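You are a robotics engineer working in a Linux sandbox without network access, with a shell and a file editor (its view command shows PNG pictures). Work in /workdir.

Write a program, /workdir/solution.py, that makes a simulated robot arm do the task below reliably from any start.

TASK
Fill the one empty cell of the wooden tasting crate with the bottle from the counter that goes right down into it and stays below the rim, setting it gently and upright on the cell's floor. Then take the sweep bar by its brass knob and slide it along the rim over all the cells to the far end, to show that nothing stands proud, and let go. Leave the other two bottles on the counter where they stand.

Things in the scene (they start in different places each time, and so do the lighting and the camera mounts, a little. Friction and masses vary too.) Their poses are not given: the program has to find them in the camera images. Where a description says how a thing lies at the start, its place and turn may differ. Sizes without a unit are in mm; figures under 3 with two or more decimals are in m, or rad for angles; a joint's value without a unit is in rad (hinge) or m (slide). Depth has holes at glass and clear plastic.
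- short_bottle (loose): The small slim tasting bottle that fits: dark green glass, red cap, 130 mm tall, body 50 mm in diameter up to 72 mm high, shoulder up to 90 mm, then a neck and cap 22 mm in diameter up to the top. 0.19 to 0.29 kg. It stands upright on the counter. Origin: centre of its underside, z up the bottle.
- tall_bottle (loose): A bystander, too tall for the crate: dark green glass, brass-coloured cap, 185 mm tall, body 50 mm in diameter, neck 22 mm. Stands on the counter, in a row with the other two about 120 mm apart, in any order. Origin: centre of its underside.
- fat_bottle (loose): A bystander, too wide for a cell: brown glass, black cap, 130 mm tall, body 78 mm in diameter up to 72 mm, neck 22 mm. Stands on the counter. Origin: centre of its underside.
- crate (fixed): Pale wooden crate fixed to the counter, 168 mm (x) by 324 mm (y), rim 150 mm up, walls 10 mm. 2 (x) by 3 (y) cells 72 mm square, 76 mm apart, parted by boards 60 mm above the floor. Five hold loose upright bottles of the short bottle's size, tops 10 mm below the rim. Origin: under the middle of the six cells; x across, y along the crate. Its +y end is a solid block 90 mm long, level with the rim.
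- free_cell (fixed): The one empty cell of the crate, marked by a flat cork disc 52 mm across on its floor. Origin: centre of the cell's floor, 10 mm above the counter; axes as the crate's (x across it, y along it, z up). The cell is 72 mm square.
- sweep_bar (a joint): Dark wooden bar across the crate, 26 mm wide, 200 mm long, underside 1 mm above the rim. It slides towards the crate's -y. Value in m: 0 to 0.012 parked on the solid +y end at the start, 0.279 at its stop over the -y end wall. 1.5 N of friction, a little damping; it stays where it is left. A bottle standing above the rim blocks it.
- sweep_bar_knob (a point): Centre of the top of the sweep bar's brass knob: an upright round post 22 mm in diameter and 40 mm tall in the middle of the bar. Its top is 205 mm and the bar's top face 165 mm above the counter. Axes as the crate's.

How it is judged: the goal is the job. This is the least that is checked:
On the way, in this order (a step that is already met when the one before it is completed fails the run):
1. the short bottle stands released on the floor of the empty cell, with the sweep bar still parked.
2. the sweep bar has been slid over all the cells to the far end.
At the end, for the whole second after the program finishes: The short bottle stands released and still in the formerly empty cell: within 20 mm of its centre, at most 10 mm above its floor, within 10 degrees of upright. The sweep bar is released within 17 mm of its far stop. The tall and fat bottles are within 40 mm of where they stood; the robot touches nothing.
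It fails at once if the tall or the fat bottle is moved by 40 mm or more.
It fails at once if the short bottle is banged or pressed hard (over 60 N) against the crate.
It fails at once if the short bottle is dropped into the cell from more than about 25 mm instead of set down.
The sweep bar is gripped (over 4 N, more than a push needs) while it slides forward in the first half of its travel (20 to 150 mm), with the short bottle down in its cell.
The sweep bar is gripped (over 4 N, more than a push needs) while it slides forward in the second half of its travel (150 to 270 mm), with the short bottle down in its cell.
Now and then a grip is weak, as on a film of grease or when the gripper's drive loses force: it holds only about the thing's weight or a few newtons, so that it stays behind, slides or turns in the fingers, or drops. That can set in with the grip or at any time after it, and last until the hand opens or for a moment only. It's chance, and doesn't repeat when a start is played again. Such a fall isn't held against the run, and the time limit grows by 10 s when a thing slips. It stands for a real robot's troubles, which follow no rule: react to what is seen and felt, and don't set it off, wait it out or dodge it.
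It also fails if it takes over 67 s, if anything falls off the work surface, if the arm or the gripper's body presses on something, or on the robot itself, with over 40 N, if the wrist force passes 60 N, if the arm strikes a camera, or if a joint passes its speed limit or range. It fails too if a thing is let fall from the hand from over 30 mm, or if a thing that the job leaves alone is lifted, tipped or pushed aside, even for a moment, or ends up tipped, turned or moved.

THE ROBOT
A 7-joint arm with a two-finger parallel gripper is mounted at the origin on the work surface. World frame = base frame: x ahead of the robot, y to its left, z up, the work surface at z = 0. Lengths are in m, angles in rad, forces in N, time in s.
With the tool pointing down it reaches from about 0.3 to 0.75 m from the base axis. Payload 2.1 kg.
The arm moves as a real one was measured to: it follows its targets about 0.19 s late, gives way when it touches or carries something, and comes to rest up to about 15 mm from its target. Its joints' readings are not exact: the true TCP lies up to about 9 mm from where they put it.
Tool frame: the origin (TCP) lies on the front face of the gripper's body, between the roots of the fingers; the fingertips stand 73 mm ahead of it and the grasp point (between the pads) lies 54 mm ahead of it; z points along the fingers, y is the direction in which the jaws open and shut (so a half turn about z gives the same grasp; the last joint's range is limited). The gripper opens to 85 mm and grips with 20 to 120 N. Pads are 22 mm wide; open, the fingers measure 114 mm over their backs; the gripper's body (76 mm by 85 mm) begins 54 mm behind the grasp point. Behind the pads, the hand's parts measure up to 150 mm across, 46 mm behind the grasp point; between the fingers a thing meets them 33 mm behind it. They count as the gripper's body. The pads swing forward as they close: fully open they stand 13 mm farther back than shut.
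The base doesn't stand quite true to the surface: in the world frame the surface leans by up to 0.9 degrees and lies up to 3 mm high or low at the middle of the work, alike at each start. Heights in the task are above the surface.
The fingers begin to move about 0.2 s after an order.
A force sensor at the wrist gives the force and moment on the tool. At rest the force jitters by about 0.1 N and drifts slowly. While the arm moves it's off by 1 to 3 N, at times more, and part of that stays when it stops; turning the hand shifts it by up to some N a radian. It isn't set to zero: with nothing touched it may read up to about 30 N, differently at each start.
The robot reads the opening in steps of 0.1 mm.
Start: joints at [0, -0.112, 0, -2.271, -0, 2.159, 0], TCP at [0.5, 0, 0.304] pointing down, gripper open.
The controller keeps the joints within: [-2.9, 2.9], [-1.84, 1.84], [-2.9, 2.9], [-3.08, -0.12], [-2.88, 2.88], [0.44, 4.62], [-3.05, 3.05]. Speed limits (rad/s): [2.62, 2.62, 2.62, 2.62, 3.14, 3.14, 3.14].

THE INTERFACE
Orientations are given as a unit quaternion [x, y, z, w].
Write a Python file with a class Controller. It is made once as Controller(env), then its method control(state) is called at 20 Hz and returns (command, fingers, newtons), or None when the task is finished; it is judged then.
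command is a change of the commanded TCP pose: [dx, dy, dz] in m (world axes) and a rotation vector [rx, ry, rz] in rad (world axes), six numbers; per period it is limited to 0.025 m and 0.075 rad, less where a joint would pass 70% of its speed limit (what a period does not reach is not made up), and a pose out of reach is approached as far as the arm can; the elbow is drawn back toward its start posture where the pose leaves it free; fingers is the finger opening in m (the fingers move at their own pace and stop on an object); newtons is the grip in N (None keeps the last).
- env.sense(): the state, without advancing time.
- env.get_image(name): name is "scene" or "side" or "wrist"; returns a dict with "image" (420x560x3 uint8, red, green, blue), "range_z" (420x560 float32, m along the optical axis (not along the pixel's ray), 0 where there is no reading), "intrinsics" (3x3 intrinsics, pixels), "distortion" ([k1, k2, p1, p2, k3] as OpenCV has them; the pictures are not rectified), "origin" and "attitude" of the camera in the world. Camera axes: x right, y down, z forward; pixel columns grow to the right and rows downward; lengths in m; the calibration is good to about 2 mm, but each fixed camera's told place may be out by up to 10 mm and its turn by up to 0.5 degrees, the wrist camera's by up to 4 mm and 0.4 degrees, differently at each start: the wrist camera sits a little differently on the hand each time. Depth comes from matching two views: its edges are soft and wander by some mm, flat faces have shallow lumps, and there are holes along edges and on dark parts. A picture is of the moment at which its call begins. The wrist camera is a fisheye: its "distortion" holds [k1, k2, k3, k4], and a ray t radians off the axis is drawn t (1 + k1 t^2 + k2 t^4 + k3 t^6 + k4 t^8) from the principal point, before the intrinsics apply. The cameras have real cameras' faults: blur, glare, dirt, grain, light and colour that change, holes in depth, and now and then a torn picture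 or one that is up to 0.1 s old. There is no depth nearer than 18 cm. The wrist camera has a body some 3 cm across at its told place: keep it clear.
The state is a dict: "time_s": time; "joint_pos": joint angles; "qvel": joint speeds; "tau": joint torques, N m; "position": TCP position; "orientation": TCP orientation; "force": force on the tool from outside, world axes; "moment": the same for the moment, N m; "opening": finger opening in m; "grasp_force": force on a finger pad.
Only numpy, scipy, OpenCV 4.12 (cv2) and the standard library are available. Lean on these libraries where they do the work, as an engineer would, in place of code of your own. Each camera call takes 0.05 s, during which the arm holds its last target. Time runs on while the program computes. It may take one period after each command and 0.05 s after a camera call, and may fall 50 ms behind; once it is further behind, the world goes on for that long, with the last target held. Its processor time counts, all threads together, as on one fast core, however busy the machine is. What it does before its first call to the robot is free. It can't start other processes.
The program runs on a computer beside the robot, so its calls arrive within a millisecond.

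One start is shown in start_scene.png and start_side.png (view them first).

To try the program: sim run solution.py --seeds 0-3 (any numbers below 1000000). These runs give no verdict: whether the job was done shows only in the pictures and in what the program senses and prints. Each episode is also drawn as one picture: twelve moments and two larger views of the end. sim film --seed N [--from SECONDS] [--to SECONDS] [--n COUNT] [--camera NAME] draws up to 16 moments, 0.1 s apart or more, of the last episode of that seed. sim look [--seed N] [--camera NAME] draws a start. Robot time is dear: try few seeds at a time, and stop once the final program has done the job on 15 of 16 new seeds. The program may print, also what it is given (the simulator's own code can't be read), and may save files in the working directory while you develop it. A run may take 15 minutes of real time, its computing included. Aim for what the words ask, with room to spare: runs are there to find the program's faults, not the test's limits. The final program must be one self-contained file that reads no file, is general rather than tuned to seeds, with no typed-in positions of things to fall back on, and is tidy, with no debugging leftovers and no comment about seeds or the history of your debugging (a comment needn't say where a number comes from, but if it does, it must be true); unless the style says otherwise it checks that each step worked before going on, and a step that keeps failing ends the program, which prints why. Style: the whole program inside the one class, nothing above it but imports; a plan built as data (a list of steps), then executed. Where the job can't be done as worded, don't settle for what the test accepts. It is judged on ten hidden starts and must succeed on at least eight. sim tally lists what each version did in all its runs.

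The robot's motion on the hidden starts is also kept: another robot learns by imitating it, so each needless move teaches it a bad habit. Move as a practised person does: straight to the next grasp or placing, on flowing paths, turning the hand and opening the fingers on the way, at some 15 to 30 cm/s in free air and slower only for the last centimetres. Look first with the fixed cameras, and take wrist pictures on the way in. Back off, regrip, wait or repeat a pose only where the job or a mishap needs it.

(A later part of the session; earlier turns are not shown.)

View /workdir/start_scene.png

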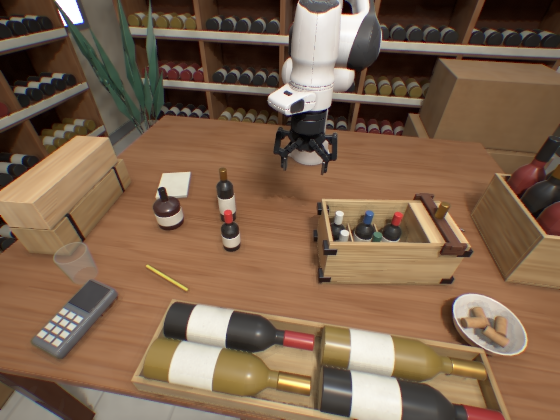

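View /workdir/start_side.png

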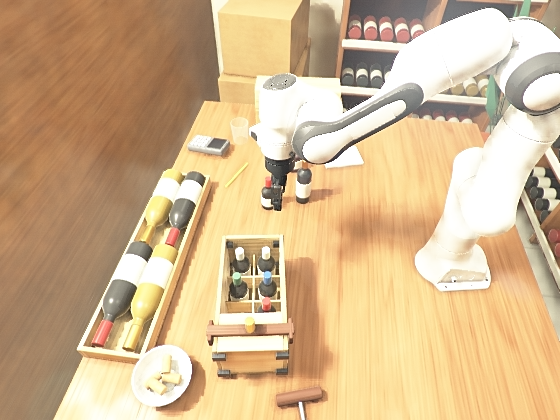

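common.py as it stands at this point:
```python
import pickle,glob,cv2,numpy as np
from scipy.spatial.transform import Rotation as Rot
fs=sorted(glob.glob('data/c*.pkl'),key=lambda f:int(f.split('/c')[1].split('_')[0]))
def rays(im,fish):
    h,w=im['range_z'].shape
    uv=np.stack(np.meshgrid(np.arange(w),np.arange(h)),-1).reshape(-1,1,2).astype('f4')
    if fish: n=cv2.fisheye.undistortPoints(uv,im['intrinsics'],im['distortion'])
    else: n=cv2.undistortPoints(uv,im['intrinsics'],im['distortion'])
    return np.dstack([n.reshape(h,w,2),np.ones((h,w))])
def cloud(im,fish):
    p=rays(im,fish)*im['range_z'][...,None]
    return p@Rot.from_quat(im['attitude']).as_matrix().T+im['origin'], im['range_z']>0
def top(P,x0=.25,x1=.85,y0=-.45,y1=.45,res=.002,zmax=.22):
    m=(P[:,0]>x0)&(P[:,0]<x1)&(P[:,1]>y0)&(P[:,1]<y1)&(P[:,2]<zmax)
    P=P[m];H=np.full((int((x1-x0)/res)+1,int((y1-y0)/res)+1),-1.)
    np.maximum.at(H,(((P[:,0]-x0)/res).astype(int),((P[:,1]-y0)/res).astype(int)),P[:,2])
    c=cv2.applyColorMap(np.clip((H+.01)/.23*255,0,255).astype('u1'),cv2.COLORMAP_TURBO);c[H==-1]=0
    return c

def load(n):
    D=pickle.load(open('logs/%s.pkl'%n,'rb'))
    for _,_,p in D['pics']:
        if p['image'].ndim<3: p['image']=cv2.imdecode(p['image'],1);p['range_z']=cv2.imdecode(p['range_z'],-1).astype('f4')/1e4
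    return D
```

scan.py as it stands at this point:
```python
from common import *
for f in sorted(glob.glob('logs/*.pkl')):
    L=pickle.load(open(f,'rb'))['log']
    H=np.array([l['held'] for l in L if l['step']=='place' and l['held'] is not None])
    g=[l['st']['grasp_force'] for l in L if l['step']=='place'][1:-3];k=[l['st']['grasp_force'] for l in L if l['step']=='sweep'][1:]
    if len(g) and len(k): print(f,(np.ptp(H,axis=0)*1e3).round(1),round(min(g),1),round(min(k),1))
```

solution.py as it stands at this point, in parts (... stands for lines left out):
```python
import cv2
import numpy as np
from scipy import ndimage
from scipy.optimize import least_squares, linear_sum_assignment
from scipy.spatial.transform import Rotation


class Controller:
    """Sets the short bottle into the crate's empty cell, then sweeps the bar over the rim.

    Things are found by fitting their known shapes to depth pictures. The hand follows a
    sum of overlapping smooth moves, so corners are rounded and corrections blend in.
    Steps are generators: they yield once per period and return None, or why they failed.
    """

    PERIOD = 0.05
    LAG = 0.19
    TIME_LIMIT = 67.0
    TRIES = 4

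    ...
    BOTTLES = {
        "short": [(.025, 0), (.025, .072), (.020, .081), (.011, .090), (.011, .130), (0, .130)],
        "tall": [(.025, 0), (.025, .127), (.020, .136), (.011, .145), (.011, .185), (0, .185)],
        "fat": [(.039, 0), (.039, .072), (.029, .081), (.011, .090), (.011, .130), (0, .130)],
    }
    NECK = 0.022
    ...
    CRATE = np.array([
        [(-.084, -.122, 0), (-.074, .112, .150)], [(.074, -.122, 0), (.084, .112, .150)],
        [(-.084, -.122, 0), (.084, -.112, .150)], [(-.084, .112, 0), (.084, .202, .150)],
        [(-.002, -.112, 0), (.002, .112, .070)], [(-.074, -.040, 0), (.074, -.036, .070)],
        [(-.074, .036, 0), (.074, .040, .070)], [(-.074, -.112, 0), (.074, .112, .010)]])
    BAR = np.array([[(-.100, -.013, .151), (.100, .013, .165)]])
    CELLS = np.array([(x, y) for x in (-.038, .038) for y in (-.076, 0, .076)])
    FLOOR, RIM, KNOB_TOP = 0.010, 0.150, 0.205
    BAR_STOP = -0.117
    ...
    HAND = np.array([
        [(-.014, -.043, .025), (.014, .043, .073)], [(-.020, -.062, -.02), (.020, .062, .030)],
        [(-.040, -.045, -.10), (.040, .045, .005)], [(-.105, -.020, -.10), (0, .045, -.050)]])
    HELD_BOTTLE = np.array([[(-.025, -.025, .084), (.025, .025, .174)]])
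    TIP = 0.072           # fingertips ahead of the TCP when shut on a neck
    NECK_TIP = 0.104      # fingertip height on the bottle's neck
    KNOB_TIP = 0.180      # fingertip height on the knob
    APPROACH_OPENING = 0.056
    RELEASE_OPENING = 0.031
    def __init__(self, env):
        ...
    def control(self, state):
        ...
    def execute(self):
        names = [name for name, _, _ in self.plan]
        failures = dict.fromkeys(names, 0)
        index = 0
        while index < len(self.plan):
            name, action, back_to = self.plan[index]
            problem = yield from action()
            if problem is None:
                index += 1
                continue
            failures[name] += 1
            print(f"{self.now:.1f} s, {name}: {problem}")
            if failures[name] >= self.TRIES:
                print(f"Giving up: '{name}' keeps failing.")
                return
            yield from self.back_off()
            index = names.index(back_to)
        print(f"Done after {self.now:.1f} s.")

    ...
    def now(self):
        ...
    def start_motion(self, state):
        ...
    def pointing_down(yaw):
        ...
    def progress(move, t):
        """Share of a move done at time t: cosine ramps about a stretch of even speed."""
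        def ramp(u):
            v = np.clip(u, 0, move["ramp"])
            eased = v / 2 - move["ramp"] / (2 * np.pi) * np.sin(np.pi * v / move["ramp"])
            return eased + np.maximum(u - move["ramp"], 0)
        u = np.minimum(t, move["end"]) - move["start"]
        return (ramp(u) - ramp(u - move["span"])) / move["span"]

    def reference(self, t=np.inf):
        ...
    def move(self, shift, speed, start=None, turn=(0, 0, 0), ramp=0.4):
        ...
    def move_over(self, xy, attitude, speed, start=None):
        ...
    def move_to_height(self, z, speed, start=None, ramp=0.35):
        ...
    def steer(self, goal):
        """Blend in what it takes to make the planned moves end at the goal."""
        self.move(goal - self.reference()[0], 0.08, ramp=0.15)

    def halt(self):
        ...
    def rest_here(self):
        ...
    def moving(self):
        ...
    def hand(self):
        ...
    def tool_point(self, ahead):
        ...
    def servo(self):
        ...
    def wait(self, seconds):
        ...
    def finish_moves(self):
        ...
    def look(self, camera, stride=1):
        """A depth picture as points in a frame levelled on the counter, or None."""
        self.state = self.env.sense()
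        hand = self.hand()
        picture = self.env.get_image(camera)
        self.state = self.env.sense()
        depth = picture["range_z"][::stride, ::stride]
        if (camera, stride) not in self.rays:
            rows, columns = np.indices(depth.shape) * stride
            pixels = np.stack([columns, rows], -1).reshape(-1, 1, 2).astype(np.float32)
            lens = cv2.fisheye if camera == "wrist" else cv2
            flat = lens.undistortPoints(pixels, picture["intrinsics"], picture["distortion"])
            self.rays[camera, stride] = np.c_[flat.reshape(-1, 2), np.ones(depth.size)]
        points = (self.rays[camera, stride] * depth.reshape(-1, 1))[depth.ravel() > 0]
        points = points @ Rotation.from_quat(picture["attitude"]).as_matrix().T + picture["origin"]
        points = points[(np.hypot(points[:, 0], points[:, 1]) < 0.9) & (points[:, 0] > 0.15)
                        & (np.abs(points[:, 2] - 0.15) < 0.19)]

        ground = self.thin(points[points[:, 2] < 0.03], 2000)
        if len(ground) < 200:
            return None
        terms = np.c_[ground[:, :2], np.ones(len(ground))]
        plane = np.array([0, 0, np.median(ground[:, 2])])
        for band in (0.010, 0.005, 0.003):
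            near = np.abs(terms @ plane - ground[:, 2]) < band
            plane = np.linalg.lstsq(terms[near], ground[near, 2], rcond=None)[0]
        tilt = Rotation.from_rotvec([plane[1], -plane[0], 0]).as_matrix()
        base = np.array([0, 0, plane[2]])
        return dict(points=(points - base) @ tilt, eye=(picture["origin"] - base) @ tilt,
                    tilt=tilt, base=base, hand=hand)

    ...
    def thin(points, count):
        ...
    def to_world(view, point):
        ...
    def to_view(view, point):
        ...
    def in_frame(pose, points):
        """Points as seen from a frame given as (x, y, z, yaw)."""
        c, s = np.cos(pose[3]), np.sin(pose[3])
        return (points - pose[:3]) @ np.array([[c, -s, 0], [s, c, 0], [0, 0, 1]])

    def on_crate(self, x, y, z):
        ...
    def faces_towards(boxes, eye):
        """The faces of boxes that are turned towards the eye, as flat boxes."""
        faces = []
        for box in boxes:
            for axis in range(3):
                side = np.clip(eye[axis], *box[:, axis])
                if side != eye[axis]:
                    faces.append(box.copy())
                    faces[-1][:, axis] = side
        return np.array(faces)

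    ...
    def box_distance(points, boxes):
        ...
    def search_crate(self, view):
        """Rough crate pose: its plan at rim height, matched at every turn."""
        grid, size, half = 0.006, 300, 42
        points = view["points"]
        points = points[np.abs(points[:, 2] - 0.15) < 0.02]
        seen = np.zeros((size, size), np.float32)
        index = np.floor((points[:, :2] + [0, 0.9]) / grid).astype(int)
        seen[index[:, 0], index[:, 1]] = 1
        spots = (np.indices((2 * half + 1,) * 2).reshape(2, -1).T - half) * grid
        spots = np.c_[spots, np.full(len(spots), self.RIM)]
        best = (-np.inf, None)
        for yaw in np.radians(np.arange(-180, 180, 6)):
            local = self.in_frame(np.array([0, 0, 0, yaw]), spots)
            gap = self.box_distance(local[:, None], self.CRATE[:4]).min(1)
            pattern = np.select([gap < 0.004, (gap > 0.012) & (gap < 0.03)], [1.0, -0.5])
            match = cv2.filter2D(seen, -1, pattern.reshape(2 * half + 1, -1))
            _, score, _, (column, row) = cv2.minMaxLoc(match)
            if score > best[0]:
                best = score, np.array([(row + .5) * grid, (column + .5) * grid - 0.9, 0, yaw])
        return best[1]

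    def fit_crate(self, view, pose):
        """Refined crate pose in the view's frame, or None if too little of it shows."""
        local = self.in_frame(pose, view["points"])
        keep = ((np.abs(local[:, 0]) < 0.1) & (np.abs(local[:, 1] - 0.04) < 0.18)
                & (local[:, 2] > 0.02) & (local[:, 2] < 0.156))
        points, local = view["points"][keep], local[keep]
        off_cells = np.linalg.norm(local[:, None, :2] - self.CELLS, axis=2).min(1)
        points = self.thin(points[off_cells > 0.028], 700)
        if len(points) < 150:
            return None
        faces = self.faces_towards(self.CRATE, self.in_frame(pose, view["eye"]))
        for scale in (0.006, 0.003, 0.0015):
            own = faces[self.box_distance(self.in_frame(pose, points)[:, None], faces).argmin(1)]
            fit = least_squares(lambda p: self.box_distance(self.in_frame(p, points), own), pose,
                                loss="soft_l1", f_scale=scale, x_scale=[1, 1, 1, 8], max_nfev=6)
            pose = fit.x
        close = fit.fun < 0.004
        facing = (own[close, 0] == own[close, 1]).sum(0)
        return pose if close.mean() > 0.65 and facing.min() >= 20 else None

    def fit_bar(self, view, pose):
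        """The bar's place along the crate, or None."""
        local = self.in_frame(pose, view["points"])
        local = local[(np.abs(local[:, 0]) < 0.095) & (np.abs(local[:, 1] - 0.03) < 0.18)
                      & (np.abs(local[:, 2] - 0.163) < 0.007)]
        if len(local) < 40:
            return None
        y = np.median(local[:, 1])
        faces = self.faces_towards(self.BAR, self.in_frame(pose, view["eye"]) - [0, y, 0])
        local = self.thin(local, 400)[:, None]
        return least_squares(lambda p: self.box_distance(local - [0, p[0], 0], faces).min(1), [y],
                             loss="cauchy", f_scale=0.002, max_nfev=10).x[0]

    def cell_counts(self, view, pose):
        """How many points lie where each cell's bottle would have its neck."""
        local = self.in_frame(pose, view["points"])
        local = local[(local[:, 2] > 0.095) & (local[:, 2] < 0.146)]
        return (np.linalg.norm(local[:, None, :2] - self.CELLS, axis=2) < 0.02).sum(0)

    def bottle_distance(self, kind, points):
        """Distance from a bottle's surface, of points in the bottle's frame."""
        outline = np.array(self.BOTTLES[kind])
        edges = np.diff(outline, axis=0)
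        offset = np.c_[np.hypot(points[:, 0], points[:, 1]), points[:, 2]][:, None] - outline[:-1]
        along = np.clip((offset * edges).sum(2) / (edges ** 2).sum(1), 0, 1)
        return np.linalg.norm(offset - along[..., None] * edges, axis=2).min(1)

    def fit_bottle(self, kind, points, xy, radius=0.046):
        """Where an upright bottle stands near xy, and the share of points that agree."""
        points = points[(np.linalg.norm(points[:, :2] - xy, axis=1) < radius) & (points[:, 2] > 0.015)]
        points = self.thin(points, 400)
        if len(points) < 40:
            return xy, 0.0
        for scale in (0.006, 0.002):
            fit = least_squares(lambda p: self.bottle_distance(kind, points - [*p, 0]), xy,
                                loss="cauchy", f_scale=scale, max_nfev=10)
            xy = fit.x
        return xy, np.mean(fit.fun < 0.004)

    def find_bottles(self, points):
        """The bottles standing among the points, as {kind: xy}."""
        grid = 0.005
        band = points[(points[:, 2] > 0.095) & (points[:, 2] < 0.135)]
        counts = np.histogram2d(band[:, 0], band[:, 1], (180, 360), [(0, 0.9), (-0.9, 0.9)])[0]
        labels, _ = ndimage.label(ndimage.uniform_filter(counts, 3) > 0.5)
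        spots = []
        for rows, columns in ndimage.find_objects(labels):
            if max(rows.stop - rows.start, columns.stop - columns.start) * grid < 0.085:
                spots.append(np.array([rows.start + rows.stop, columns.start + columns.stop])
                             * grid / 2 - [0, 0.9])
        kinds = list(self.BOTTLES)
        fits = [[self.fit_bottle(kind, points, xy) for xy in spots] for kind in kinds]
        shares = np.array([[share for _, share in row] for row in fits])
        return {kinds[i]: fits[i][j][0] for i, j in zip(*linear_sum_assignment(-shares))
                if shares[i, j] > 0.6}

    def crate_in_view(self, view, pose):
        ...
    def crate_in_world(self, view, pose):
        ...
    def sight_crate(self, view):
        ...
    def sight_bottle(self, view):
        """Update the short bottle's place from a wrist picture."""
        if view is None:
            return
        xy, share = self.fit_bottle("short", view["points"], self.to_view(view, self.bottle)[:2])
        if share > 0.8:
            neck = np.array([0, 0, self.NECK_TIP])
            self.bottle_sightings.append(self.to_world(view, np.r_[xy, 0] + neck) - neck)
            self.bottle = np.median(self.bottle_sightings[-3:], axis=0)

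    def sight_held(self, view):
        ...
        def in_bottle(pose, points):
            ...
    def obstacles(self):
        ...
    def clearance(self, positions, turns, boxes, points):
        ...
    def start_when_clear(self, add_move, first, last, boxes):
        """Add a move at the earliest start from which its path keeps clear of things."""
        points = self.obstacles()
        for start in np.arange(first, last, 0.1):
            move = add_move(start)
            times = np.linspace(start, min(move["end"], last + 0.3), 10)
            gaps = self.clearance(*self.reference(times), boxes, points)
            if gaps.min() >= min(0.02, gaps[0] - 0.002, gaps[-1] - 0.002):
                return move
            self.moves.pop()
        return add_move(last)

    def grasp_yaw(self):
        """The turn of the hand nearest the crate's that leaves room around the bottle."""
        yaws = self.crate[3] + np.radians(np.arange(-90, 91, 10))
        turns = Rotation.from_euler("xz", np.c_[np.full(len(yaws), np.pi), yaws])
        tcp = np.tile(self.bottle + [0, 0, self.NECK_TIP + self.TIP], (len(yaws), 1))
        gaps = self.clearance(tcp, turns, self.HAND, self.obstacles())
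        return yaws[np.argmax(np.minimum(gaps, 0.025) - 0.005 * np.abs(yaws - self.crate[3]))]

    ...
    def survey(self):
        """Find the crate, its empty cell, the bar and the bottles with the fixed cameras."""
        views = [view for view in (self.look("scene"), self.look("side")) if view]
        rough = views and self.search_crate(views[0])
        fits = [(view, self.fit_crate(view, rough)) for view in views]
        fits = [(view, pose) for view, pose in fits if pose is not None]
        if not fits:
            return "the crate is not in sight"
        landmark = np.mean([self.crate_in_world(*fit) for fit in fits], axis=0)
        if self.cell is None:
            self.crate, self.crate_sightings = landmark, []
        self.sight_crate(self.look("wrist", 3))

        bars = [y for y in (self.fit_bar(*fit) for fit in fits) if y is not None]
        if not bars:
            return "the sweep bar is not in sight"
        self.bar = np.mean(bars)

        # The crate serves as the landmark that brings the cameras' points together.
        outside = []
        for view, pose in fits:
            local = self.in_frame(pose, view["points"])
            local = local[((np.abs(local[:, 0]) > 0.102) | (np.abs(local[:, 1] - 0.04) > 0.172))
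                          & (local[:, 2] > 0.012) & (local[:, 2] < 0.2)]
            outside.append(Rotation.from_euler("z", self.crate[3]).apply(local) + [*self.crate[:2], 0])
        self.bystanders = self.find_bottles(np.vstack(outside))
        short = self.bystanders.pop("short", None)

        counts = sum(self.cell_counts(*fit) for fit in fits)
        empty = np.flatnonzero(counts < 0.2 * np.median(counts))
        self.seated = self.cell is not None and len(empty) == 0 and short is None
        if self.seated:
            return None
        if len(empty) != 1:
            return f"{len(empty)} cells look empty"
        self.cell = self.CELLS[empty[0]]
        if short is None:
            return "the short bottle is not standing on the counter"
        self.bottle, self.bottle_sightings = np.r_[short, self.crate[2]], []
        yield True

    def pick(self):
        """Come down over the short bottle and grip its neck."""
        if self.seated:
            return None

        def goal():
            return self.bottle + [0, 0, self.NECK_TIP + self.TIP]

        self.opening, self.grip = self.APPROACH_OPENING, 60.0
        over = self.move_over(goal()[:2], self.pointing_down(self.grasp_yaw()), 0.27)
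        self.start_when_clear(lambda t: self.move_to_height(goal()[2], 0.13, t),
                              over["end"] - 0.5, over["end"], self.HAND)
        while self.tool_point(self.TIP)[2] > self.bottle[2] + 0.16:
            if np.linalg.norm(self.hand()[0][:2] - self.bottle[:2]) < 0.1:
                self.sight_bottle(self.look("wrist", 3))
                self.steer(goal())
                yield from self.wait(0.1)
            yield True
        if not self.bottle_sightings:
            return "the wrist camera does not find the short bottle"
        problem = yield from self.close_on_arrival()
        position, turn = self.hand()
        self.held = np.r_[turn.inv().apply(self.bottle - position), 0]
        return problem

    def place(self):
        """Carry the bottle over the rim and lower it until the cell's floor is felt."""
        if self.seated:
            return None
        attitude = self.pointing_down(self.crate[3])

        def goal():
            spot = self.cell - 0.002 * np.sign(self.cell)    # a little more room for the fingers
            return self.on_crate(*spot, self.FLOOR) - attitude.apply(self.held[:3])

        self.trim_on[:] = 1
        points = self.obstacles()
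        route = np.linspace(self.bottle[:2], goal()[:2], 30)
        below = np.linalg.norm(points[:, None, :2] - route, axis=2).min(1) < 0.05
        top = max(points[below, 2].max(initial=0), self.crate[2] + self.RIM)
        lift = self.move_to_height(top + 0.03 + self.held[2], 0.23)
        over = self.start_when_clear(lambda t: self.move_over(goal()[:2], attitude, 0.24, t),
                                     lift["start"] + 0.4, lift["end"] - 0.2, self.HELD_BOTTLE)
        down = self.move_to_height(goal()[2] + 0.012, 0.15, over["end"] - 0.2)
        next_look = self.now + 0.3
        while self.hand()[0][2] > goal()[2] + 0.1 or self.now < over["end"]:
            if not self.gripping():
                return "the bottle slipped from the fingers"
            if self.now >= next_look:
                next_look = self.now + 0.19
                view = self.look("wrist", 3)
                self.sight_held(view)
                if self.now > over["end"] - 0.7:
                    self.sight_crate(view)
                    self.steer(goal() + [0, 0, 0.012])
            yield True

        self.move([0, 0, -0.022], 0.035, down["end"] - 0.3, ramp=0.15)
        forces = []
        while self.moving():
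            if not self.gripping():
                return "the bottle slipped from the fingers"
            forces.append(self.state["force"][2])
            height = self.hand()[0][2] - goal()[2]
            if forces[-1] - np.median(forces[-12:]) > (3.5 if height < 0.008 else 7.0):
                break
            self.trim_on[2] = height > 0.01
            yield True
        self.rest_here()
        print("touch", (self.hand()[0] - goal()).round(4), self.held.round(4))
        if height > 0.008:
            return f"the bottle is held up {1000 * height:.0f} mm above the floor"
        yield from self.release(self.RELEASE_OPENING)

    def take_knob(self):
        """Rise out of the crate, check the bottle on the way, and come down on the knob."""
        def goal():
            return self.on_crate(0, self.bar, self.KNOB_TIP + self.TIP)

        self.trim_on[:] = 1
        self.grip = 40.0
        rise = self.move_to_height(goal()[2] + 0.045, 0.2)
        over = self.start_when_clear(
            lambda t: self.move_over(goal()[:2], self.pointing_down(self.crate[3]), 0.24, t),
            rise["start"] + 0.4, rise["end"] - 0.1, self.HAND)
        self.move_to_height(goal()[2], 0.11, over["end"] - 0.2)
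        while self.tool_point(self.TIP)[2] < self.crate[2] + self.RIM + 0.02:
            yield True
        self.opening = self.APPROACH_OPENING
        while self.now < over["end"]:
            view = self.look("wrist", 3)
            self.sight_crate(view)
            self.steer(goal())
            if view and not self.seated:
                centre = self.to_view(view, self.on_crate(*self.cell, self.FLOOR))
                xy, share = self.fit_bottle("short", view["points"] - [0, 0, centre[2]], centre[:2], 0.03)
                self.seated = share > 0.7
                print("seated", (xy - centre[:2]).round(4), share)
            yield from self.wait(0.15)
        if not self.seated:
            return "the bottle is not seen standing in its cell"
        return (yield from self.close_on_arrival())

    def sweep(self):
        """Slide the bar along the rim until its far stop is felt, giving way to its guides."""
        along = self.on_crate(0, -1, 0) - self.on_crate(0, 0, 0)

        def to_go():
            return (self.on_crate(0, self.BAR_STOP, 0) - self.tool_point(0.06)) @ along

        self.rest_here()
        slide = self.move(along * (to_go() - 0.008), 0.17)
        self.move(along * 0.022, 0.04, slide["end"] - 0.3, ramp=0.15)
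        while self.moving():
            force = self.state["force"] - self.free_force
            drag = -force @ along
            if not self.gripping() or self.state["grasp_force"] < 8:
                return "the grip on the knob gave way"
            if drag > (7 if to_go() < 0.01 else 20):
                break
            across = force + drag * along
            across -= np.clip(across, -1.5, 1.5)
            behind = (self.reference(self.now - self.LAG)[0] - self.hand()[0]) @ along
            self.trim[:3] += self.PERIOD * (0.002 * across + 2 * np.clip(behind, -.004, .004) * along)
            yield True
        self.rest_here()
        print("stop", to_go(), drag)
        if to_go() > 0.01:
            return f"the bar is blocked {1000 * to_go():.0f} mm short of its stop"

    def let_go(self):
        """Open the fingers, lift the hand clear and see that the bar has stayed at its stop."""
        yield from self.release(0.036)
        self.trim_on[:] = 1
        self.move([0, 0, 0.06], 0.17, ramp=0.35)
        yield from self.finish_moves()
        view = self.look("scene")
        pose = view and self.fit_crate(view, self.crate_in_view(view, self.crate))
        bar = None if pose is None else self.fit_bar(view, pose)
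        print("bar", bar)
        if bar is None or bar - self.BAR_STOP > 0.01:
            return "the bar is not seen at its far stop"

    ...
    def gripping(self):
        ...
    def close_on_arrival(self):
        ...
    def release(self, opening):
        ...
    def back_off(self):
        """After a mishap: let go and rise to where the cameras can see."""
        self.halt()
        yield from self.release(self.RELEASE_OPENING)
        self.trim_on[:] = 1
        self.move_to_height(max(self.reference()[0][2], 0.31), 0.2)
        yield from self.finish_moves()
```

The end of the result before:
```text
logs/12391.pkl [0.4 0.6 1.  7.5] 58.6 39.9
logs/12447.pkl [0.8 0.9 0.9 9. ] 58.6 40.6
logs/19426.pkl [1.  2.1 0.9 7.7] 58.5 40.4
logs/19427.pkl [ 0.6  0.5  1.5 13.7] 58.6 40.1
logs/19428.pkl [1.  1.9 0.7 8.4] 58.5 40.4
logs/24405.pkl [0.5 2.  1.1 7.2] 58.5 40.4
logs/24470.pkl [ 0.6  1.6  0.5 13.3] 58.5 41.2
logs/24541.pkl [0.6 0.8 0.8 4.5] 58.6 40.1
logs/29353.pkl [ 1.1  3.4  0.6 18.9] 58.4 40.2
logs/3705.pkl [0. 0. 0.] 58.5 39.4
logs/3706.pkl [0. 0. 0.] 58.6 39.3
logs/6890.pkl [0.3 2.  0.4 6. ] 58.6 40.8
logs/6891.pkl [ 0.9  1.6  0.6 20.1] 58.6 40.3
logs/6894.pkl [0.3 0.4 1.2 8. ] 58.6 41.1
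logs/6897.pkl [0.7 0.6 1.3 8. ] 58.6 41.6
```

```bash
cd /workdir; cat > solution.py <<'E'
from collections import deque

import cv2
import numpy as np
from scipy import ndimage
from scipy.optimize import least_squares, linear_sum_assignment
from scipy.spatial.transform import Rotation


class Controller:
    """Sets the short bottle into the crate's empty cell, then sweeps the bar over the rim.

    Things are found by fitting their known shapes to depth pictures. The hand follows a
    sum of overlapping smooth moves, so corners are rounded and corrections blend in.
    Steps are generators: they yield once per period and return None, or why they failed.
    """

    PERIOD = 0.05
    LAG = 0.19
    TRIES = 4

    # Bottle outlines as (radius, height).
    BOTTLES = {
        "short": [(.025, 0), (.025, .072), (.020, .081), (.011, .090), (.011, .130), (0, .130)],
        "tall": [(.025, 0), (.025, .127), (.020, .136), (.011, .145), (.011, .185), (0, .185)],
        "fat": [(.039, 0), (.039, .072), (.029, .081), (.011, .090), (.011, .130), (0, .130)],
    }

    # The crate in its own frame, as boxes (low corner, high corner): walls, boards, floor.
    CRATE = np.array([
        [(-.084, -.122, 0), (-.074, .112, .150)], [(.074, -.122, 0), (.084, .112, .150)],
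        [(-.084, -.122, 0), (.084, -.112, .150)], [(-.084, .112, 0), (.084, .202, .150)],
        [(-.002, -.112, 0), (.002, .112, .070)], [(-.074, -.040, 0), (.074, -.036, .070)],
        [(-.074, .036, 0), (.074, .040, .070)], [(-.074, -.112, 0), (.074, .112, .010)]])
    BAR = np.array([[(-.100, -.013, .151), (.100, .013, .165)]])
    CELLS = np.array([(x, y) for x in (-.038, .038) for y in (-.076, 0, .076)])
    FLOOR, RIM, KNOB_TOP = 0.010, 0.150, 0.205
    BAR_STOP = -0.117

    # What must stay clear of things, as boxes in the tool frame: fingers, links, body, camera.
    HAND = np.array([
        [(-.014, -.043, .025), (.014, .043, .073)], [(-.020, -.062, -.02), (.020, .062, .030)],
        [(-.040, -.045, -.10), (.040, .045, .005)], [(-.105, -.045, -.10), (0, 0, -.050)]])
    HELD_BOTTLE = np.array([[(-.025, -.025, .084), (.025, .025, .174)]])

    POST = 0.022          # diameter of a bottle's neck and of the knob
    TIP = 0.072           # fingertips ahead of the TCP when shut on either
    NECK_TIP = 0.104      # fingertip height on the neck
    KNOB_TIP = 0.180      # fingertip height on the knob
    APPROACH_OPENING = 0.056
    RELEASE_OPENING = 0.031
    BOTTLE_GRIP, KNOB_GRIP = 60.0, 40.0
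    BUMP = 10.0           # a rise in upward force that means an unwanted contact

    def __init__(self, env):
        self.env = env
        self.state = None
        self.rays = {}
        self.lift_forces = deque(maxlen=12)
        self.opening, self.grip = 0.085, self.BOTTLE_GRIP
        self.cell = None
        self.seated = False
        # Each step: its name, its action, and the step to go back to if it fails.
        self.plan = [
            ("survey", self.survey, "survey"),
            ("reach bottle", self.reach_bottle, "survey"),
            ("grip bottle", self.grip_bottle, "survey"),
            ("carry", self.carry, "survey"),
            ("set down", self.set_down, "carry"),
            ("reach knob", self.reach_knob, "survey"),
            ("grip knob", self.grip_knob, "survey"),
            ("sweep", self.sweep, "grip knob"),
            ("let go", self.let_go, "survey"),
        ]
        self.bottle_steps = {"reach bottle", "grip bottle", "carry", "set down"}
        self.steps = self.execute()

    # ------------------------------------------------------------------ execution

    def control(self, state):
        if self.state is None:
            self.start_motion(state)
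        self.state = state
        self.lift_forces.append(state["force"][2])
        if not next(self.steps, False):
            return None
        return self.servo(), self.opening, self.grip

    def execute(self):
        names = [name for name, _, _ in self.plan]
        failures = dict.fromkeys(names, 0)
        index = 0
        while index < len(self.plan):
            name, action, back_to = self.plan[index]
            needless = self.seated and name in self.bottle_steps
            problem = None if needless else (yield from action())
            if problem is None:
                index += 1
                continue
            print(f"{self.now:.1f} s, {name}: {problem}")
            failures[name] += 1
            if failures[name] >= self.TRIES:
                print(f"Giving up: '{name}' keeps failing.")
                return
            self.halt()
            yield True
            index = names.index(back_to)
        print(f"Done after {self.now:.1f} s.")

    # ------------------------------------------------------------------ steps

    def survey(self):
        """Find the crate, its empty cell, the bar and the bottles with the fixed cameras."""
        if self.cell is not None:
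            yield from self.back_off()
        views = [view for view in (self.look("scene"), self.look("side")) if view]
        rough = views and self.search_crate(np.vstack([view["points"] for view in views]))
        fits = [(view, self.fit_crate(view, rough)) for view in views]
        fits = [(view, pose) for view, pose in fits if pose is not None]
        if not fits:
            return "the crate is not in sight"
        if self.cell is None:
            self.crate = np.mean([self.crate_in_world(*fit) for fit in fits], axis=0)
            self.crate_sightings = []
        self.sight_crate(self.look("wrist"))

        bars = [y for y in (self.fit_bar(*fit) for fit in fits) if y is not None]
        if not bars:
            return "the sweep bar is not in sight"
        self.bar = np.mean(bars)

        # The crate serves as the landmark that brings the cameras' points together.
        local = np.vstack([self.in_frame(pose, view["points"]) for view, pose in fits])
        local = local[((np.abs(local[:, 0]) > 0.102) | (np.abs(local[:, 1] - 0.04) > 0.172))
                      & (local[:, 2] > 0.012) & (local[:, 2] < 0.2)]
        points = Rotation.from_euler("z", self.crate[3]).apply(local) + [*self.crate[:2], 0]
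        bottles = self.find_bottles(points)

        counts = sum(self.cell_counts(*fit) for fit in fits)
        empty = np.flatnonzero(counts < 0.2 * np.median(counts))
        self.seated = self.cell is not None and len(empty) == 0 and "short" not in bottles
        if not self.seated:
            if len(empty) != 1:
                return f"{len(empty)} cells look empty"
            if "short" not in bottles:
                return "the short bottle is not seen standing on the counter"
            self.cell = self.CELLS[empty[0]]
            self.bottle, self.bottle_sightings = np.r_[bottles["short"], self.crate[2]], []
            self.obstacles = self.map_obstacles(bottles, points)
        yield True

    def reach_bottle(self):
        """Come down over the short bottle, correcting with wrist pictures on the way."""
        def goal():
            return self.bottle + [0, 0, self.NECK_TIP + self.TIP]

        self.opening, self.grip = self.APPROACH_OPENING, self.BOTTLE_GRIP
        over = self.move_over(goal(), self.pointing_down(self.grasp_yaw(goal())), 0.27)
        self.start_when_clear(lambda t: self.move_to_height(goal()[2], 0.13, t),
                              over["end"] - 0.5, over["end"], self.HAND)
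        while self.moving() and self.hand()[0][2] > goal()[2] + 0.055:
            if self.push_back() > self.BUMP:
                return "the hand bumped into something"
            if np.linalg.norm((self.hand()[0] - goal())[:2]) < 0.1:
                self.sight_bottle(self.look("wrist"))
                self.steer(goal())
                yield True
            yield True
        if not self.bottle_sightings:
            return "the wrist camera does not find the short bottle"

    def grip_bottle(self):
        problem = yield from self.close_on_arrival()
        position, turn = self.hand()
        self.held = np.r_[turn.inv().apply(self.bottle - position), 0]
        return problem

    def carry(self):
        """Lift the bottle over what is in the way and start down into the cell."""
        if not self.gripping():
            return "the bottle slipped from the fingers"
        self.trim_on[:] = 1
        goal, attitude = self.seat_pose()
        route = np.linspace(self.hand()[0][:2], goal[:2], 30)
        below = np.linalg.norm(self.obstacles[:, None, :2] - route, axis=2).min(1) < 0.05
        top = self.obstacles[below, 2].max(initial=self.crate[2] + self.RIM)
        lift = self.move_to_height(top + 0.03 + self.held[2], 0.23)
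        over = self.start_when_clear(lambda t: self.move_over(goal, attitude, 0.24, t),
                                     lift["start"] + 0.4, lift["end"] - 0.2, self.HELD_BOTTLE)
        self.descent = self.move_to_height(goal[2] + 0.012, 0.15, over["end"] - 0.2)
        next_look = self.now + 0.3
        while self.moving() and (self.now < over["end"] or self.hand()[0][2] > goal[2] + 0.1):
            if not self.gripping():
                return "the bottle slipped from the fingers"
            if self.now > over["end"] and self.push_back() > self.BUMP:
                break
            if self.now >= next_look:
                next_look = self.now + 0.19
                view = self.look("wrist")
                self.sight_held(view)
                if self.now > over["end"] - 0.7:
                    self.sight_crate(view)
                goal, attitude = self.seat_pose()
                self.steer(goal + [0, 0, 0.012], attitude)
            yield True

    def set_down(self):
        """Lower the bottle, slowly at the last, until the floor is felt; then open the fingers."""
        floor = self.seat_pose()[0][2]
        self.move([0, 0, -0.022], 0.035, self.descent["end"] - 0.3, ramp=0.15)
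        while True:
            height = self.hand()[0][2] - floor
            if not self.gripping():
                return "the bottle slipped from the fingers"
            if not self.moving() or self.push_back() > (3.5 if height < 0.008 else 7.0):
                break
            self.trim_on[2] = height > 0.01
            yield True
        self.rest_here()
        # A bottle that has slid in the fingers meets the floor early; the boards are higher still.
        if height > 0.03:
            return f"the bottle is held up {1000 * height:.0f} mm above the floor"
        yield from self.release(self.RELEASE_OPENING)

    def reach_knob(self):
        """Rise out of the crate, check the bottle on the way, and come down on the knob."""
        def goal():
            return self.on_crate(0, self.bar, self.KNOB_TIP + self.TIP)

        self.trim_on[:] = 1
        rise = self.move_to_height(goal()[2] + 0.045, 0.2)
        over = self.start_when_clear(
            lambda t: self.move_over(goal(), self.pointing_down(self.crate[3]), 0.24, t),
            rise["start"] + 0.4, rise["end"] - 0.1, self.HAND)
        self.move_to_height(goal()[2], 0.11, over["end"] - 0.2)
        while self.moving() and self.hand()[0][2] - self.TIP < self.crate[2] + self.RIM + 0.02:
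            yield True
        self.opening, self.grip = self.APPROACH_OPENING, self.KNOB_GRIP
        while self.now < over["end"]:
            view = self.look("wrist")
            self.sight_crate(view)
            self.steer(goal())
            self.seated = self.seated or self.stands_in_cell(view)
            yield from self.wait(0.15)
        if not self.seated:
            return "the bottle is not seen standing in its cell"

    def grip_knob(self):
        return (yield from self.close_on_arrival())

    def sweep(self):
        """Slide the bar along the rim until its far stop is felt, giving way to its guides."""
        along = self.on_crate(0, -1, 0) - self.on_crate(0, 0, 0)

        def to_go():
            position, turn = self.hand()
            return (self.on_crate(0, self.BAR_STOP, 0) - position - turn.apply([0, 0, 0.06])) @ along

        self.rest_here()
        slide = self.move(along * max(to_go() - 0.008, 0), 0.17)
        self.move(along * 0.022, 0.04, slide["end"] - 0.3, ramp=0.15)
        while self.moving():
            if not self.gripping() or self.state["grasp_force"] < 8:
                return "the grip on the knob gave way"
            force = self.state["force"] - self.free_force
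            drag = -force @ along
            if drag > (6 if to_go() < 0.008 else 18):
                break
            across = force + drag * along
            across -= np.clip(across, -1.5, 1.5)
            behind = (self.reference(self.now - self.LAG)[0] - self.hand()[0]) @ along
            self.trim[:3] += self.PERIOD * (0.002 * across + 2 * np.clip(behind, -.004, .004) * along)
            yield True
        self.rest_here()
        if to_go() > 0.01:
            return f"the bar is blocked {1000 * to_go():.0f} mm short of its stop"

    def let_go(self):
        """Open the fingers, lift the hand clear and see that the bar has stayed at its stop."""
        yield from self.release(0.036)
        self.trim_on[:] = 1
        self.move([0, 0, 0.06], 0.17, ramp=0.35)
        yield from self.finish_moves()
        for camera in ("scene", "side"):
            view = self.look(camera)
            pose = view and self.fit_crate(view, self.crate_in_view(view))
            bar = None if pose is None else self.fit_bar(view, pose)
            if bar is not None and abs(bar - self.BAR_STOP) < 0.01:
                return None
        return "the bar is not seen at its far stop"

    def back_off(self):
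        """After a mishap: let go and rise to where the cameras can see."""
        yield from self.release(self.RELEASE_OPENING)
        self.trim_on[:] = 1
        self.move_to_height(max(self.reference()[0][2], 0.3), 0.2)
        yield from self.finish_moves()

    # ------------------------------------------------------------------ fingers and touch

    def gripping(self):
        return abs(self.state["opening"] - self.POST) < 0.005

    def push_back(self):
        """How much the upward force on the tool has just risen."""
        return self.lift_forces[-1] - np.median(self.lift_forces)

    def close_on_arrival(self):
        """Close on a neck or the knob as the hand comes to rest; take a weak grip afresh."""
        while any(self.now < move["end"] for move in self.moves):
            if self.push_back() > self.BUMP:
                return "the hand bumped into something"
            yield True
        for _ in range(2):
            if self.gripping():
                yield from self.release(self.RELEASE_OPENING)
            self.opening = 0.0
            self.free_force = np.array(self.state["force"])
            until = self.now + 1.0
            while self.state["grasp_force"] < 0.6 * self.grip and self.now < until:
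                if self.state["opening"] > self.POST + 0.008:
                    self.free_force = np.array(self.state["force"])
                else:
                    self.trim_on[:] = 0
                yield True
            if not self.gripping():
                return f"the fingers closed to {1000 * self.state['opening']:.0f} mm"
            if self.now < until:
                return None
        return "the grip stays weak"

    def release(self, opening):
        self.trim_on[:] = 0
        self.opening = opening
        until = self.now + 1.0
        while self.state["opening"] < self.POST + 0.005 and self.now < until:
            yield True

    # ------------------------------------------------------------------ motion

    @property
    def now(self):
        return self.state["time_s"]

    def hand(self):
        return np.array(self.state["position"]), Rotation.from_quat(self.state["orientation"])

    def start_motion(self, state):
        self.anchor = (np.array(state["position"]), Rotation.from_quat(state["orientation"]))
        self.sent = self.anchor
        self.moves = []
        self.trim, self.trim_on, self.trim_time = np.zeros(6), np.ones(6), state["time_s"]

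    @staticmethod
    def pointing_down(yaw):
        return Rotation.from_euler("xz", np.stack([np.full_like(yaw, np.pi), yaw], -1))

    @staticmethod
    def progress(move, t):
        """Share of a move done at time t: cosine ramps about a stretch of even speed."""
        def ramp(u):
            v = np.clip(u, 0, move["ramp"])
            eased = v / 2 - move["ramp"] / (2 * np.pi) * np.sin(np.pi * v / move["ramp"])
            return eased + np.maximum(u - move["ramp"], 0)
        u = np.minimum(t, move["end"]) - move["start"]
        return (ramp(u) - ramp(u - move["span"])) / move["span"]

    def reference(self, t=np.inf, moves=None):
        """The planned TCP pose at time t; by default where the planned moves end."""
        position, turn = self.anchor
        for move in self.moves if moves is None else moves:
            share = self.progress(move, t)
            position = position + np.multiply.outer(share, move["shift"])
            turn = Rotation.from_rotvec(np.multiply.outer(share, move["turn"])) * turn
        return position, turn

    def move(self, shift, speed, start=None, attitude=None, ramp=0.4):
        """Add a move to the planned ones and return it. Turns go at up to 1 rad/s."""
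        shift = np.array(shift, float)
        turn = np.zeros(3) if attitude is None else (attitude * self.reference()[1].inv()).as_rotvec()
        start = self.now if start is None else max(start, self.now)
        span = max(np.linalg.norm(shift) / speed, np.linalg.norm(turn), ramp)
        self.moves.append(dict(shift=shift, turn=turn, start=start, span=span, ramp=ramp,
                               end=start + span + ramp))
        return self.moves[-1]

    def move_over(self, goal, attitude, speed, start=None):
        return self.move((goal - self.reference()[0]) * [1, 1, 0], speed, start, attitude)

    def move_to_height(self, z, speed, start=None):
        return self.move([0, 0, z - self.reference()[0][2]], speed, start, ramp=0.35)

    def steer(self, goal, attitude=None):
        """Blend in what it takes to make the planned moves end at the goal."""
        self.move(goal - self.reference()[0], 0.08, attitude=attitude, ramp=0.15)

    def halt(self):
        for move in self.moves:
            move["end"] = min(move["end"], self.now)

    def rest_here(self):
        """In contact: drop the planned moves and go on from where the hand is."""
        self.anchor, self.moves = (self.hand()[0], self.reference(self.now)[1]), []

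    def moving(self):
        return any(self.now < move["end"] + self.LAG for move in self.moves)

    def wait(self, seconds):
        until = self.now + seconds
        while self.now < until - 1e-6:
            yield True

    def finish_moves(self):
        while self.moving():
            yield True

    def servo(self):
        """This period's command: the reference plus a trim against the arm's friction and sag."""
        past = self.now - 2 * self.LAG
        self.anchor = self.reference(moves=[move for move in self.moves if move["end"] < past])
        self.moves = [move for move in self.moves if move["end"] >= past]

        position, turn = self.hand()
        due_position, due_turn = self.reference(self.now - self.LAG)
        error = np.r_[due_position - position, (due_turn * turn.inv()).as_rotvec()]
        limit = np.repeat([0.004, 0.015], 3)
        error = self.trim_on * np.clip(error, -limit, limit)
        elapsed, self.trim_time = min(self.now - self.trim_time, 0.1), self.now
        self.trim = np.clip(self.trim + 2.5 * elapsed * error, -5 * limit, 5 * limit)
        trim = self.trim + 0.3 * error

        position, turn = self.reference(self.now + self.PERIOD)
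        shift = position + trim[:3] - self.sent[0]
        twist = (Rotation.from_rotvec(trim[3:]) * turn * self.sent[1].inv()).as_rotvec()
        shift *= 0.024 / max(np.linalg.norm(shift), 0.024)
        twist *= 0.072 / max(np.linalg.norm(twist), 0.072)
        self.sent = (self.sent[0] + shift, Rotation.from_rotvec(twist) * self.sent[1])
        return np.r_[shift, twist]

    # ------------------------------------------------------------------ goals and clearance

    def on_crate(self, x, y, z):
        """World place of a point given in the crate's frame."""
        return self.crate[:3] + Rotation.from_euler("z", self.crate[3]).apply([x, y, z])

    def seat_pose(self):
        """The TCP pose at which the held bottle stands upright on the cell's floor."""
        lean = self.held[3] - np.clip(self.held[3], -0.03, 0.03)
        attitude = self.pointing_down(self.crate[3]) * Rotation.from_euler("y", -lean)
        spot = self.cell - 0.002 * np.sign(self.cell)    # more room for the fingers at the walls
        return self.on_crate(*spot, self.FLOOR) - attitude.apply(self.held[:3]), attitude

    def map_obstacles(self, bottles, points):
        """Points on the crate's rim, the bar, the other bottles and what else stands near."""
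        angles = np.linspace(0, 2 * np.pi, 8, endpoint=False)
        ring = np.c_[np.cos(angles), np.sin(angles), np.zeros(8)]
        found = [self.on_crate(0, self.bar, self.KNOB_TOP) + self.POST / 2 * ring]
        for x, y0, y1, z in ((.084, -.122, .202, self.RIM), (.1, self.bar - .013, self.bar + .013, .165)):
            corners = [self.on_crate(*xy, z) for xy in ((-x, y0), (x, y0), (x, y1), (-x, y1))]
            found += [np.linspace(corners[i - 1], corners[i], 14) for i in range(4)]
        route = np.linspace(bottles["short"], self.crate[:2], 8)
        points = points[points[:, 2] > 0.09]
        points = points[np.linalg.norm(points[:, None, :2] - route, axis=2).min(1) < 0.15]
        for kind, xy in bottles.items():
            points = points[np.linalg.norm(points[:, :2] - xy, axis=1) > 0.045]
            if kind != "short":
                found += [[*xy, self.crate[2] + z] + r * ring for r, z in self.BOTTLES[kind][1:-1]]
        cubes, counts = np.unique(np.round(points / 0.012), axis=0, return_counts=True)
        return np.vstack(found + [cubes[counts >= 6] * 0.012])

    def clearance(self, positions, turns, boxes):
        """The least gap between the obstacles and the tool's boxes at each pose."""
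        local = (self.obstacles - positions[:, None]) @ turns.as_matrix()
        return self.box_distance(local[:, :, None], boxes).min(axis=(1, 2))

    def start_when_clear(self, add_move, first, last, boxes):
        """Add a move at the earliest start from which its path keeps clear of things."""
        for start in np.arange(first, last, 0.1):
            move = add_move(start)
            times = np.linspace(start, min(move["end"], last + 0.3), 10)
            gaps = self.clearance(*self.reference(times), boxes)
            if gaps.min() >= min(0.02, gaps[0] - 0.002, gaps[-1] - 0.002):
                return move
            self.moves.pop()
        return add_move(last)

    def grasp_yaw(self, tcp):
        """The turn of the hand nearest the crate's that leaves room around the bottle."""
        offsets = np.radians(np.arange(-90, 91, 10))
        yaws = self.crate[3] + offsets
        gaps = self.clearance(np.tile(tcp, (len(yaws), 1)), self.pointing_down(yaws), self.HAND)
        return yaws[np.argmax(np.minimum(gaps, 0.025) - 0.005 * np.abs(offsets))]

    # ------------------------------------------------------------------ pictures

    def look(self, camera):
        """A depth picture as points in a frame levelled on the counter, or None."""
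        self.state = self.env.sense()
        hand = self.hand()
        picture = self.env.get_image(camera)
        self.state = self.env.sense()
        stride, lens = (3, cv2.fisheye) if camera == "wrist" else (1, cv2)
        depth = picture["range_z"][::stride, ::stride]
        if camera not in self.rays:
            rows, columns = np.indices(depth.shape) * stride
            pixels = np.stack([columns, rows], -1).reshape(-1, 1, 2).astype(np.float32)
            flat = lens.undistortPoints(pixels, picture["intrinsics"], picture["distortion"])
            self.rays[camera] = np.c_[flat.reshape(-1, 2), np.ones(depth.size)]
        points = (self.rays[camera] * depth.reshape(-1, 1))[depth.ravel() > 0]
        points = points @ Rotation.from_quat(picture["attitude"]).as_matrix().T + picture["origin"]
        points = points[(np.hypot(points[:, 0], points[:, 1]) < 0.88) & (points[:, 0] > 0.15)
                        & (np.abs(points[:, 2] - 0.15) < 0.19)]

        ground = self.thin(points[points[:, 2] < 0.03], 2000)
        if len(ground) < 200:
            return None
        terms = np.c_[ground[:, :2], np.ones(len(ground))]
        plane = np.array([0, 0, np.median(ground[:, 2])])
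        for band in (0.010, 0.005, 0.003):
            near = np.abs(terms @ plane - ground[:, 2]) < band
            plane = np.linalg.lstsq(terms[near], ground[near, 2], rcond=None)[0]
        tilt = Rotation.from_rotvec([plane[1], -plane[0], 0]).as_matrix()
        base = np.array([0, 0, plane[2]])
        return dict(points=(points - base) @ tilt, eye=(picture["origin"] - base) @ tilt,
                    tilt=tilt, base=base, hand=hand)

    @staticmethod
    def thin(points, count):
        return points[::len(points) // count + 1]

    @staticmethod
    def to_world(view, points):
        return points @ view["tilt"].T + view["base"]

    @staticmethod
    def to_view(view, points):
        return (points - view["base"]) @ view["tilt"]

    @staticmethod
    def in_frame(pose, points):
        """Points as seen from a frame given as (x, y, z, yaw)."""
        c, s = np.cos(pose[3]), np.sin(pose[3])
        return (points - pose[:3]) @ np.array([[c, -s, 0], [s, c, 0], [0, 0, 1]])

    # ------------------------------------------------------------------ seeing the crate

    @staticmethod
    def box_distance(points, boxes):
        return np.linalg.norm(points - np.clip(points, boxes[..., 0, :], boxes[..., 1, :]), axis=-1)

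    @staticmethod
    def faces_towards(boxes, eye):
        """The faces of boxes that are turned towards the eye, as flat boxes."""
        faces = []
        for box in boxes:
            for axis in range(3):
                side = np.clip(eye[axis], *box[:, axis])
                if side != eye[axis]:
                    faces.append(box.copy())
                    faces[-1][:, axis] = side
        return np.array(faces)

    @staticmethod
    def plan_counts(points, grid):
        """The points counted on a grid over the counter, and the middle of its first square."""
        counts = np.histogram2d(points[:, 0], points[:, 1], (round(0.9 / grid), round(1.8 / grid)),
                                [(0, 0.9), (-0.9, 0.9)])[0]
        return counts.astype(np.float32), np.array([0, -0.9]) + grid / 2

    def search_crate(self, points):
        """Rough crate pose: its plan at rim height, matched at every turn."""
        grid, half = 0.006, 42
        counts, corner = self.plan_counts(points[np.abs(points[:, 2] - self.RIM) < 0.02], grid)
        seen = np.minimum(counts, 2)
        spots = (np.indices((2 * half + 1,) * 2).reshape(2, -1).T - half) * grid
        spots = np.c_[spots, np.full(len(spots), self.RIM)]
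        gap = self.box_distance(spots[:, None], self.CRATE[:4]).min(1).reshape(2 * half + 1, -1)
        pattern = np.select([gap < 0.004, (gap > 0.015) & (gap < 0.03)], [1.0, -0.5])
        best = (-np.inf, None)
        for degrees in range(-180, 180, 6):
            turned = ndimage.rotate(pattern, degrees, reshape=False, order=1)
            match = cv2.filter2D(seen, -1, turned, borderType=cv2.BORDER_CONSTANT)
            _, score, _, (column, row) = cv2.minMaxLoc(match)
            if score > best[0]:
                best = score, np.r_[corner + grid * np.array([row, column]), 0, np.radians(degrees)]
        return best[1]

    def fit_crate(self, view, pose):
        """Refined crate pose in the view's frame, or None if too little of it shows."""
        local = self.in_frame(pose, view["points"])
        keep = ((np.abs(local[:, 0]) < 0.1) & (np.abs(local[:, 1] - 0.04) < 0.18)
                & (local[:, 2] > 0.02) & (local[:, 2] < 0.156))
        points, local = view["points"][keep], local[keep]
        off_cells = np.linalg.norm(local[:, None, :2] - self.CELLS, axis=2).min(1)
        points = self.thin(points[off_cells > 0.028], 700)
        if len(points) < 150:
            return None
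        faces = self.faces_towards(self.CRATE, self.in_frame(pose, view["eye"]))
        for scale in (0.006, 0.003, 0.0015):
            own = faces[self.box_distance(self.in_frame(pose, points)[:, None], faces).argmin(1)]
            fit = least_squares(lambda p: self.box_distance(self.in_frame(p, points), own), pose,
                                loss="soft_l1", f_scale=scale, x_scale=[1, 1, 1, 8], max_nfev=6)
            pose = fit.x
        close = fit.fun < 0.004
        per_axis = (own[close, 0] == own[close, 1]).sum(0)
        return pose if close.mean() > 0.65 and per_axis.min() >= 20 else None

    def fit_bar(self, view, pose):
        """The bar's place along the crate, or None."""
        local = self.in_frame(pose, view["points"])
        local = local[(np.abs(local[:, 0]) < 0.095) & (np.abs(local[:, 1] - 0.03) < 0.18)
                      & (np.abs(local[:, 2] - 0.163) < 0.007)]
        if len(local) < 40:
            return None
        y = np.median(local[:, 1])
        faces = self.faces_towards(self.BAR, self.in_frame(pose, view["eye"]) - [0, y, 0])
        local = self.thin(local, 400)[:, None]
        return least_squares(lambda p: self.box_distance(local - [0, p[0], 0], faces).min(1), [y],
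                             loss="cauchy", f_scale=0.002, max_nfev=10).x[0]

    def cell_counts(self, view, pose):
        """How many points lie where each cell's bottle would have its neck."""
        local = self.in_frame(pose, view["points"])
        local = local[(local[:, 2] > 0.095) & (local[:, 2] < 0.146)]
        return (np.linalg.norm(local[:, None, :2] - self.CELLS, axis=2) < 0.02).sum(0)

    def crate_in_view(self, view):
        rim = np.array([0, 0, self.RIM])
        return np.r_[self.to_view(view, self.crate[:3] + rim) - rim, self.crate[3]]

    def crate_in_world(self, view, pose):
        rim = np.array([0, 0, self.RIM])
        return np.r_[self.to_world(view, pose[:3] + rim) - rim, pose[3]]

    def sight_crate(self, view):
        """Update the crate's pose from a wrist picture; the median rejects a faulty one."""
        pose = view and self.fit_crate(view, self.crate_in_view(view))
        if pose is not None:
            self.crate_sightings.append(self.crate_in_world(view, pose))
            self.crate = np.median(self.crate_sightings[-3:], axis=0)

    # ------------------------------------------------------------------ seeing the bottles

    def bottle_distance(self, kind, points):
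        """Distance from a bottle's surface, of points in the bottle's frame."""
        outline = np.array(self.BOTTLES[kind])
        edges = np.diff(outline, axis=0)
        offset = np.c_[np.hypot(points[:, 0], points[:, 1]), points[:, 2]][:, None] - outline[:-1]
        along = np.clip((offset * edges).sum(2) / (edges ** 2).sum(1), 0, 1)
        return np.linalg.norm(offset - along[..., None] * edges, axis=2).min(1)

    def fit_bottle(self, kind, points, xy, radius=0.044):
        """Where an upright bottle stands near xy, and the share of points that agree."""
        near = np.linalg.norm(points[:, :2] - xy, axis=1) < radius
        points = self.thin(points[near & (points[:, 2] > 0.015)], 400)
        if len(points) < 40:
            return xy, 0.0
        for scale in (0.006, 0.002):
            fit = least_squares(lambda p: self.bottle_distance(kind, points - [*p, 0]), xy,
                                loss="cauchy", f_scale=scale, max_nfev=10)
            xy = fit.x
        return xy, np.mean(fit.fun < 0.004)

    def find_bottles(self, points):
        """The bottles standing among the points, as {kind: xy}."""
        grid = 0.005
        upper = points[points[:, 2] > 0.095]
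        counts, corner = self.plan_counts(upper, grid)
        distance = np.hypot(*np.mgrid[-9:10, -9:10]) * grid
        lone = cv2.filter2D(counts, -1, np.select([distance < 0.028, distance > 0.035], [1.0, -1.0])
                            * (distance < 0.046))
        spots = []
        while len(spots) < 7 and lone.max() > 25:
            column, row = cv2.minMaxLoc(lone)[3]
            cv2.circle(lone, (column, row), 10, 0, -1)
            xy = corner + grid * np.array([row, column])
            near = upper[np.linalg.norm(upper[:, :2] - xy, axis=1) < 0.03]
            cap = near[near[:, 2] > np.percentile(near[:, 2], 95) - 0.02]
            spots.append(np.median(cap[:, :2], axis=0))
        kinds = list(self.BOTTLES)
        fits = [[self.fit_bottle(kind, points, xy) for xy in spots] for kind in kinds]
        shares = np.array([[share for _, share in row] for row in fits])
        return {kinds[i]: fits[i][j][0] for i, j in zip(*linear_sum_assignment(-shares))
                if shares[i, j] > 0.65 and shares[i, j] == shares[:, j].max()}

    def sight_bottle(self, view):
        """Update the short bottle's place from a wrist picture."""
        if view is None:
            return
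        xy, share = self.fit_bottle("short", view["points"], self.to_view(view, self.bottle)[:2])
        if share > 0.8:
            neck = np.array([0, 0, self.NECK_TIP])
            self.bottle_sightings.append(self.to_world(view, np.r_[xy, 0] + neck) - neck)
            self.bottle = np.median(self.bottle_sightings[-3:], axis=0)

    def sight_held(self, view):
        """Update the held bottle's foot in the tool frame and its turn between the pads."""
        if view is None:
            return
        position, turn = view["hand"]
        points = turn.inv().apply(self.to_world(view, view["points"]) - position)

        def in_bottle(pose):
            return Rotation.from_euler("y", -pose[3]).apply(points - pose[:3]) * [1, -1, -1]

        def misfit(pose):
            return np.r_[self.bottle_distance("short", in_bottle(pose)),
                         (pose - self.held) * [0, 0, 0.1, 0.01]]

        local = in_bottle(self.held)
        points = self.thin(points[(np.hypot(local[:, 0], local[:, 1]) < 0.04) & (local[:, 2] > 0)], 300)
        if len(points) < 60:
            return
        pose = self.held
        for scale in (0.006, 0.0015):
            fit = least_squares(misfit, pose, loss="cauchy", f_scale=scale, x_scale=[1, 1, 1, 10],
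                                max_nfev=10)
            pose = fit.x
        if np.mean(fit.fun < 0.002) > 0.75:
            self.held = pose

    def stands_in_cell(self, view):
        """Whether a wrist picture shows the short bottle upright on the cell's floor."""
        if view is None:
            return False
        centre = self.to_view(view, self.on_crate(*self.cell, self.FLOOR))
        return self.fit_bottle("short", view["points"] - [0, 0, centre[2]], centre[:2], 0.03)[1] > 0.7
E
cat > t3.py <<'E'
from common import *
import time, solution
from solution import Controller
np.set_printoptions(precision=2,suppress=True,linewidth=200)
orig=solution.linear_sum_assignment
def lsa(m):
    global SH; SH=-m; return orig(m)
solution.linear_sum_assignment=lsa
class Env:
    def get_image(s,n): return s.d[n]
    def sense(s): return s.d['state']
e=Env();S=[pickle.load(open(f,'rb')) for f in fs]
for f in sorted(glob.glob('logs/*.pkl')):
    P=load(f[5:-4])['pics'][:3];S.append({**{n:p for n,_,p in P},'state':P[0][1]})
seen=set()
for e.d in S:
    k=tuple(e.d['scene']['origin'].round(5))
    if k in seen: continue
    seen.add(k)
    c=Controller(e);t=time.process_time();c.control(e.d['state']);t=time.process_time()-t
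    g=c.bottle+[0,0,.176];y=c.grasp_yaw(g)
    print(c.crate,c.cell*1e3,'%.3f'%c.bar,c.bottle[:2],np.sort(SH,1)[:,::-1][:,:2].ravel(),len(c.obstacles),'yaw %.0f gap %.0f'%(np.degrees(y-c.crate[3]),1e3*c.clearance(g[None],c.pointing_down(np.array([y])),c.HAND)[0]),'end %.0f'%(1e3*c.clearance(c.on_crate(0,-.117,.252)[None],c.pointing_down(c.crate[3:]),c.HAND)[0]),'%.2f'%t)
E
OMP_NUM_THREADS=1 python3 t3.py
```

```text
0.0 s, survey: the short bottle is not seen standing on the counter
Traceback (most recent call last):
  File "/workdir/t3.py", line 21, in <module>
    g=c.bottle+[0,0,.176];y=c.grasp_yaw(g)
      ^^^^^^^^
AttributeError: 'Controller' object has no attribute 'bottle'
```

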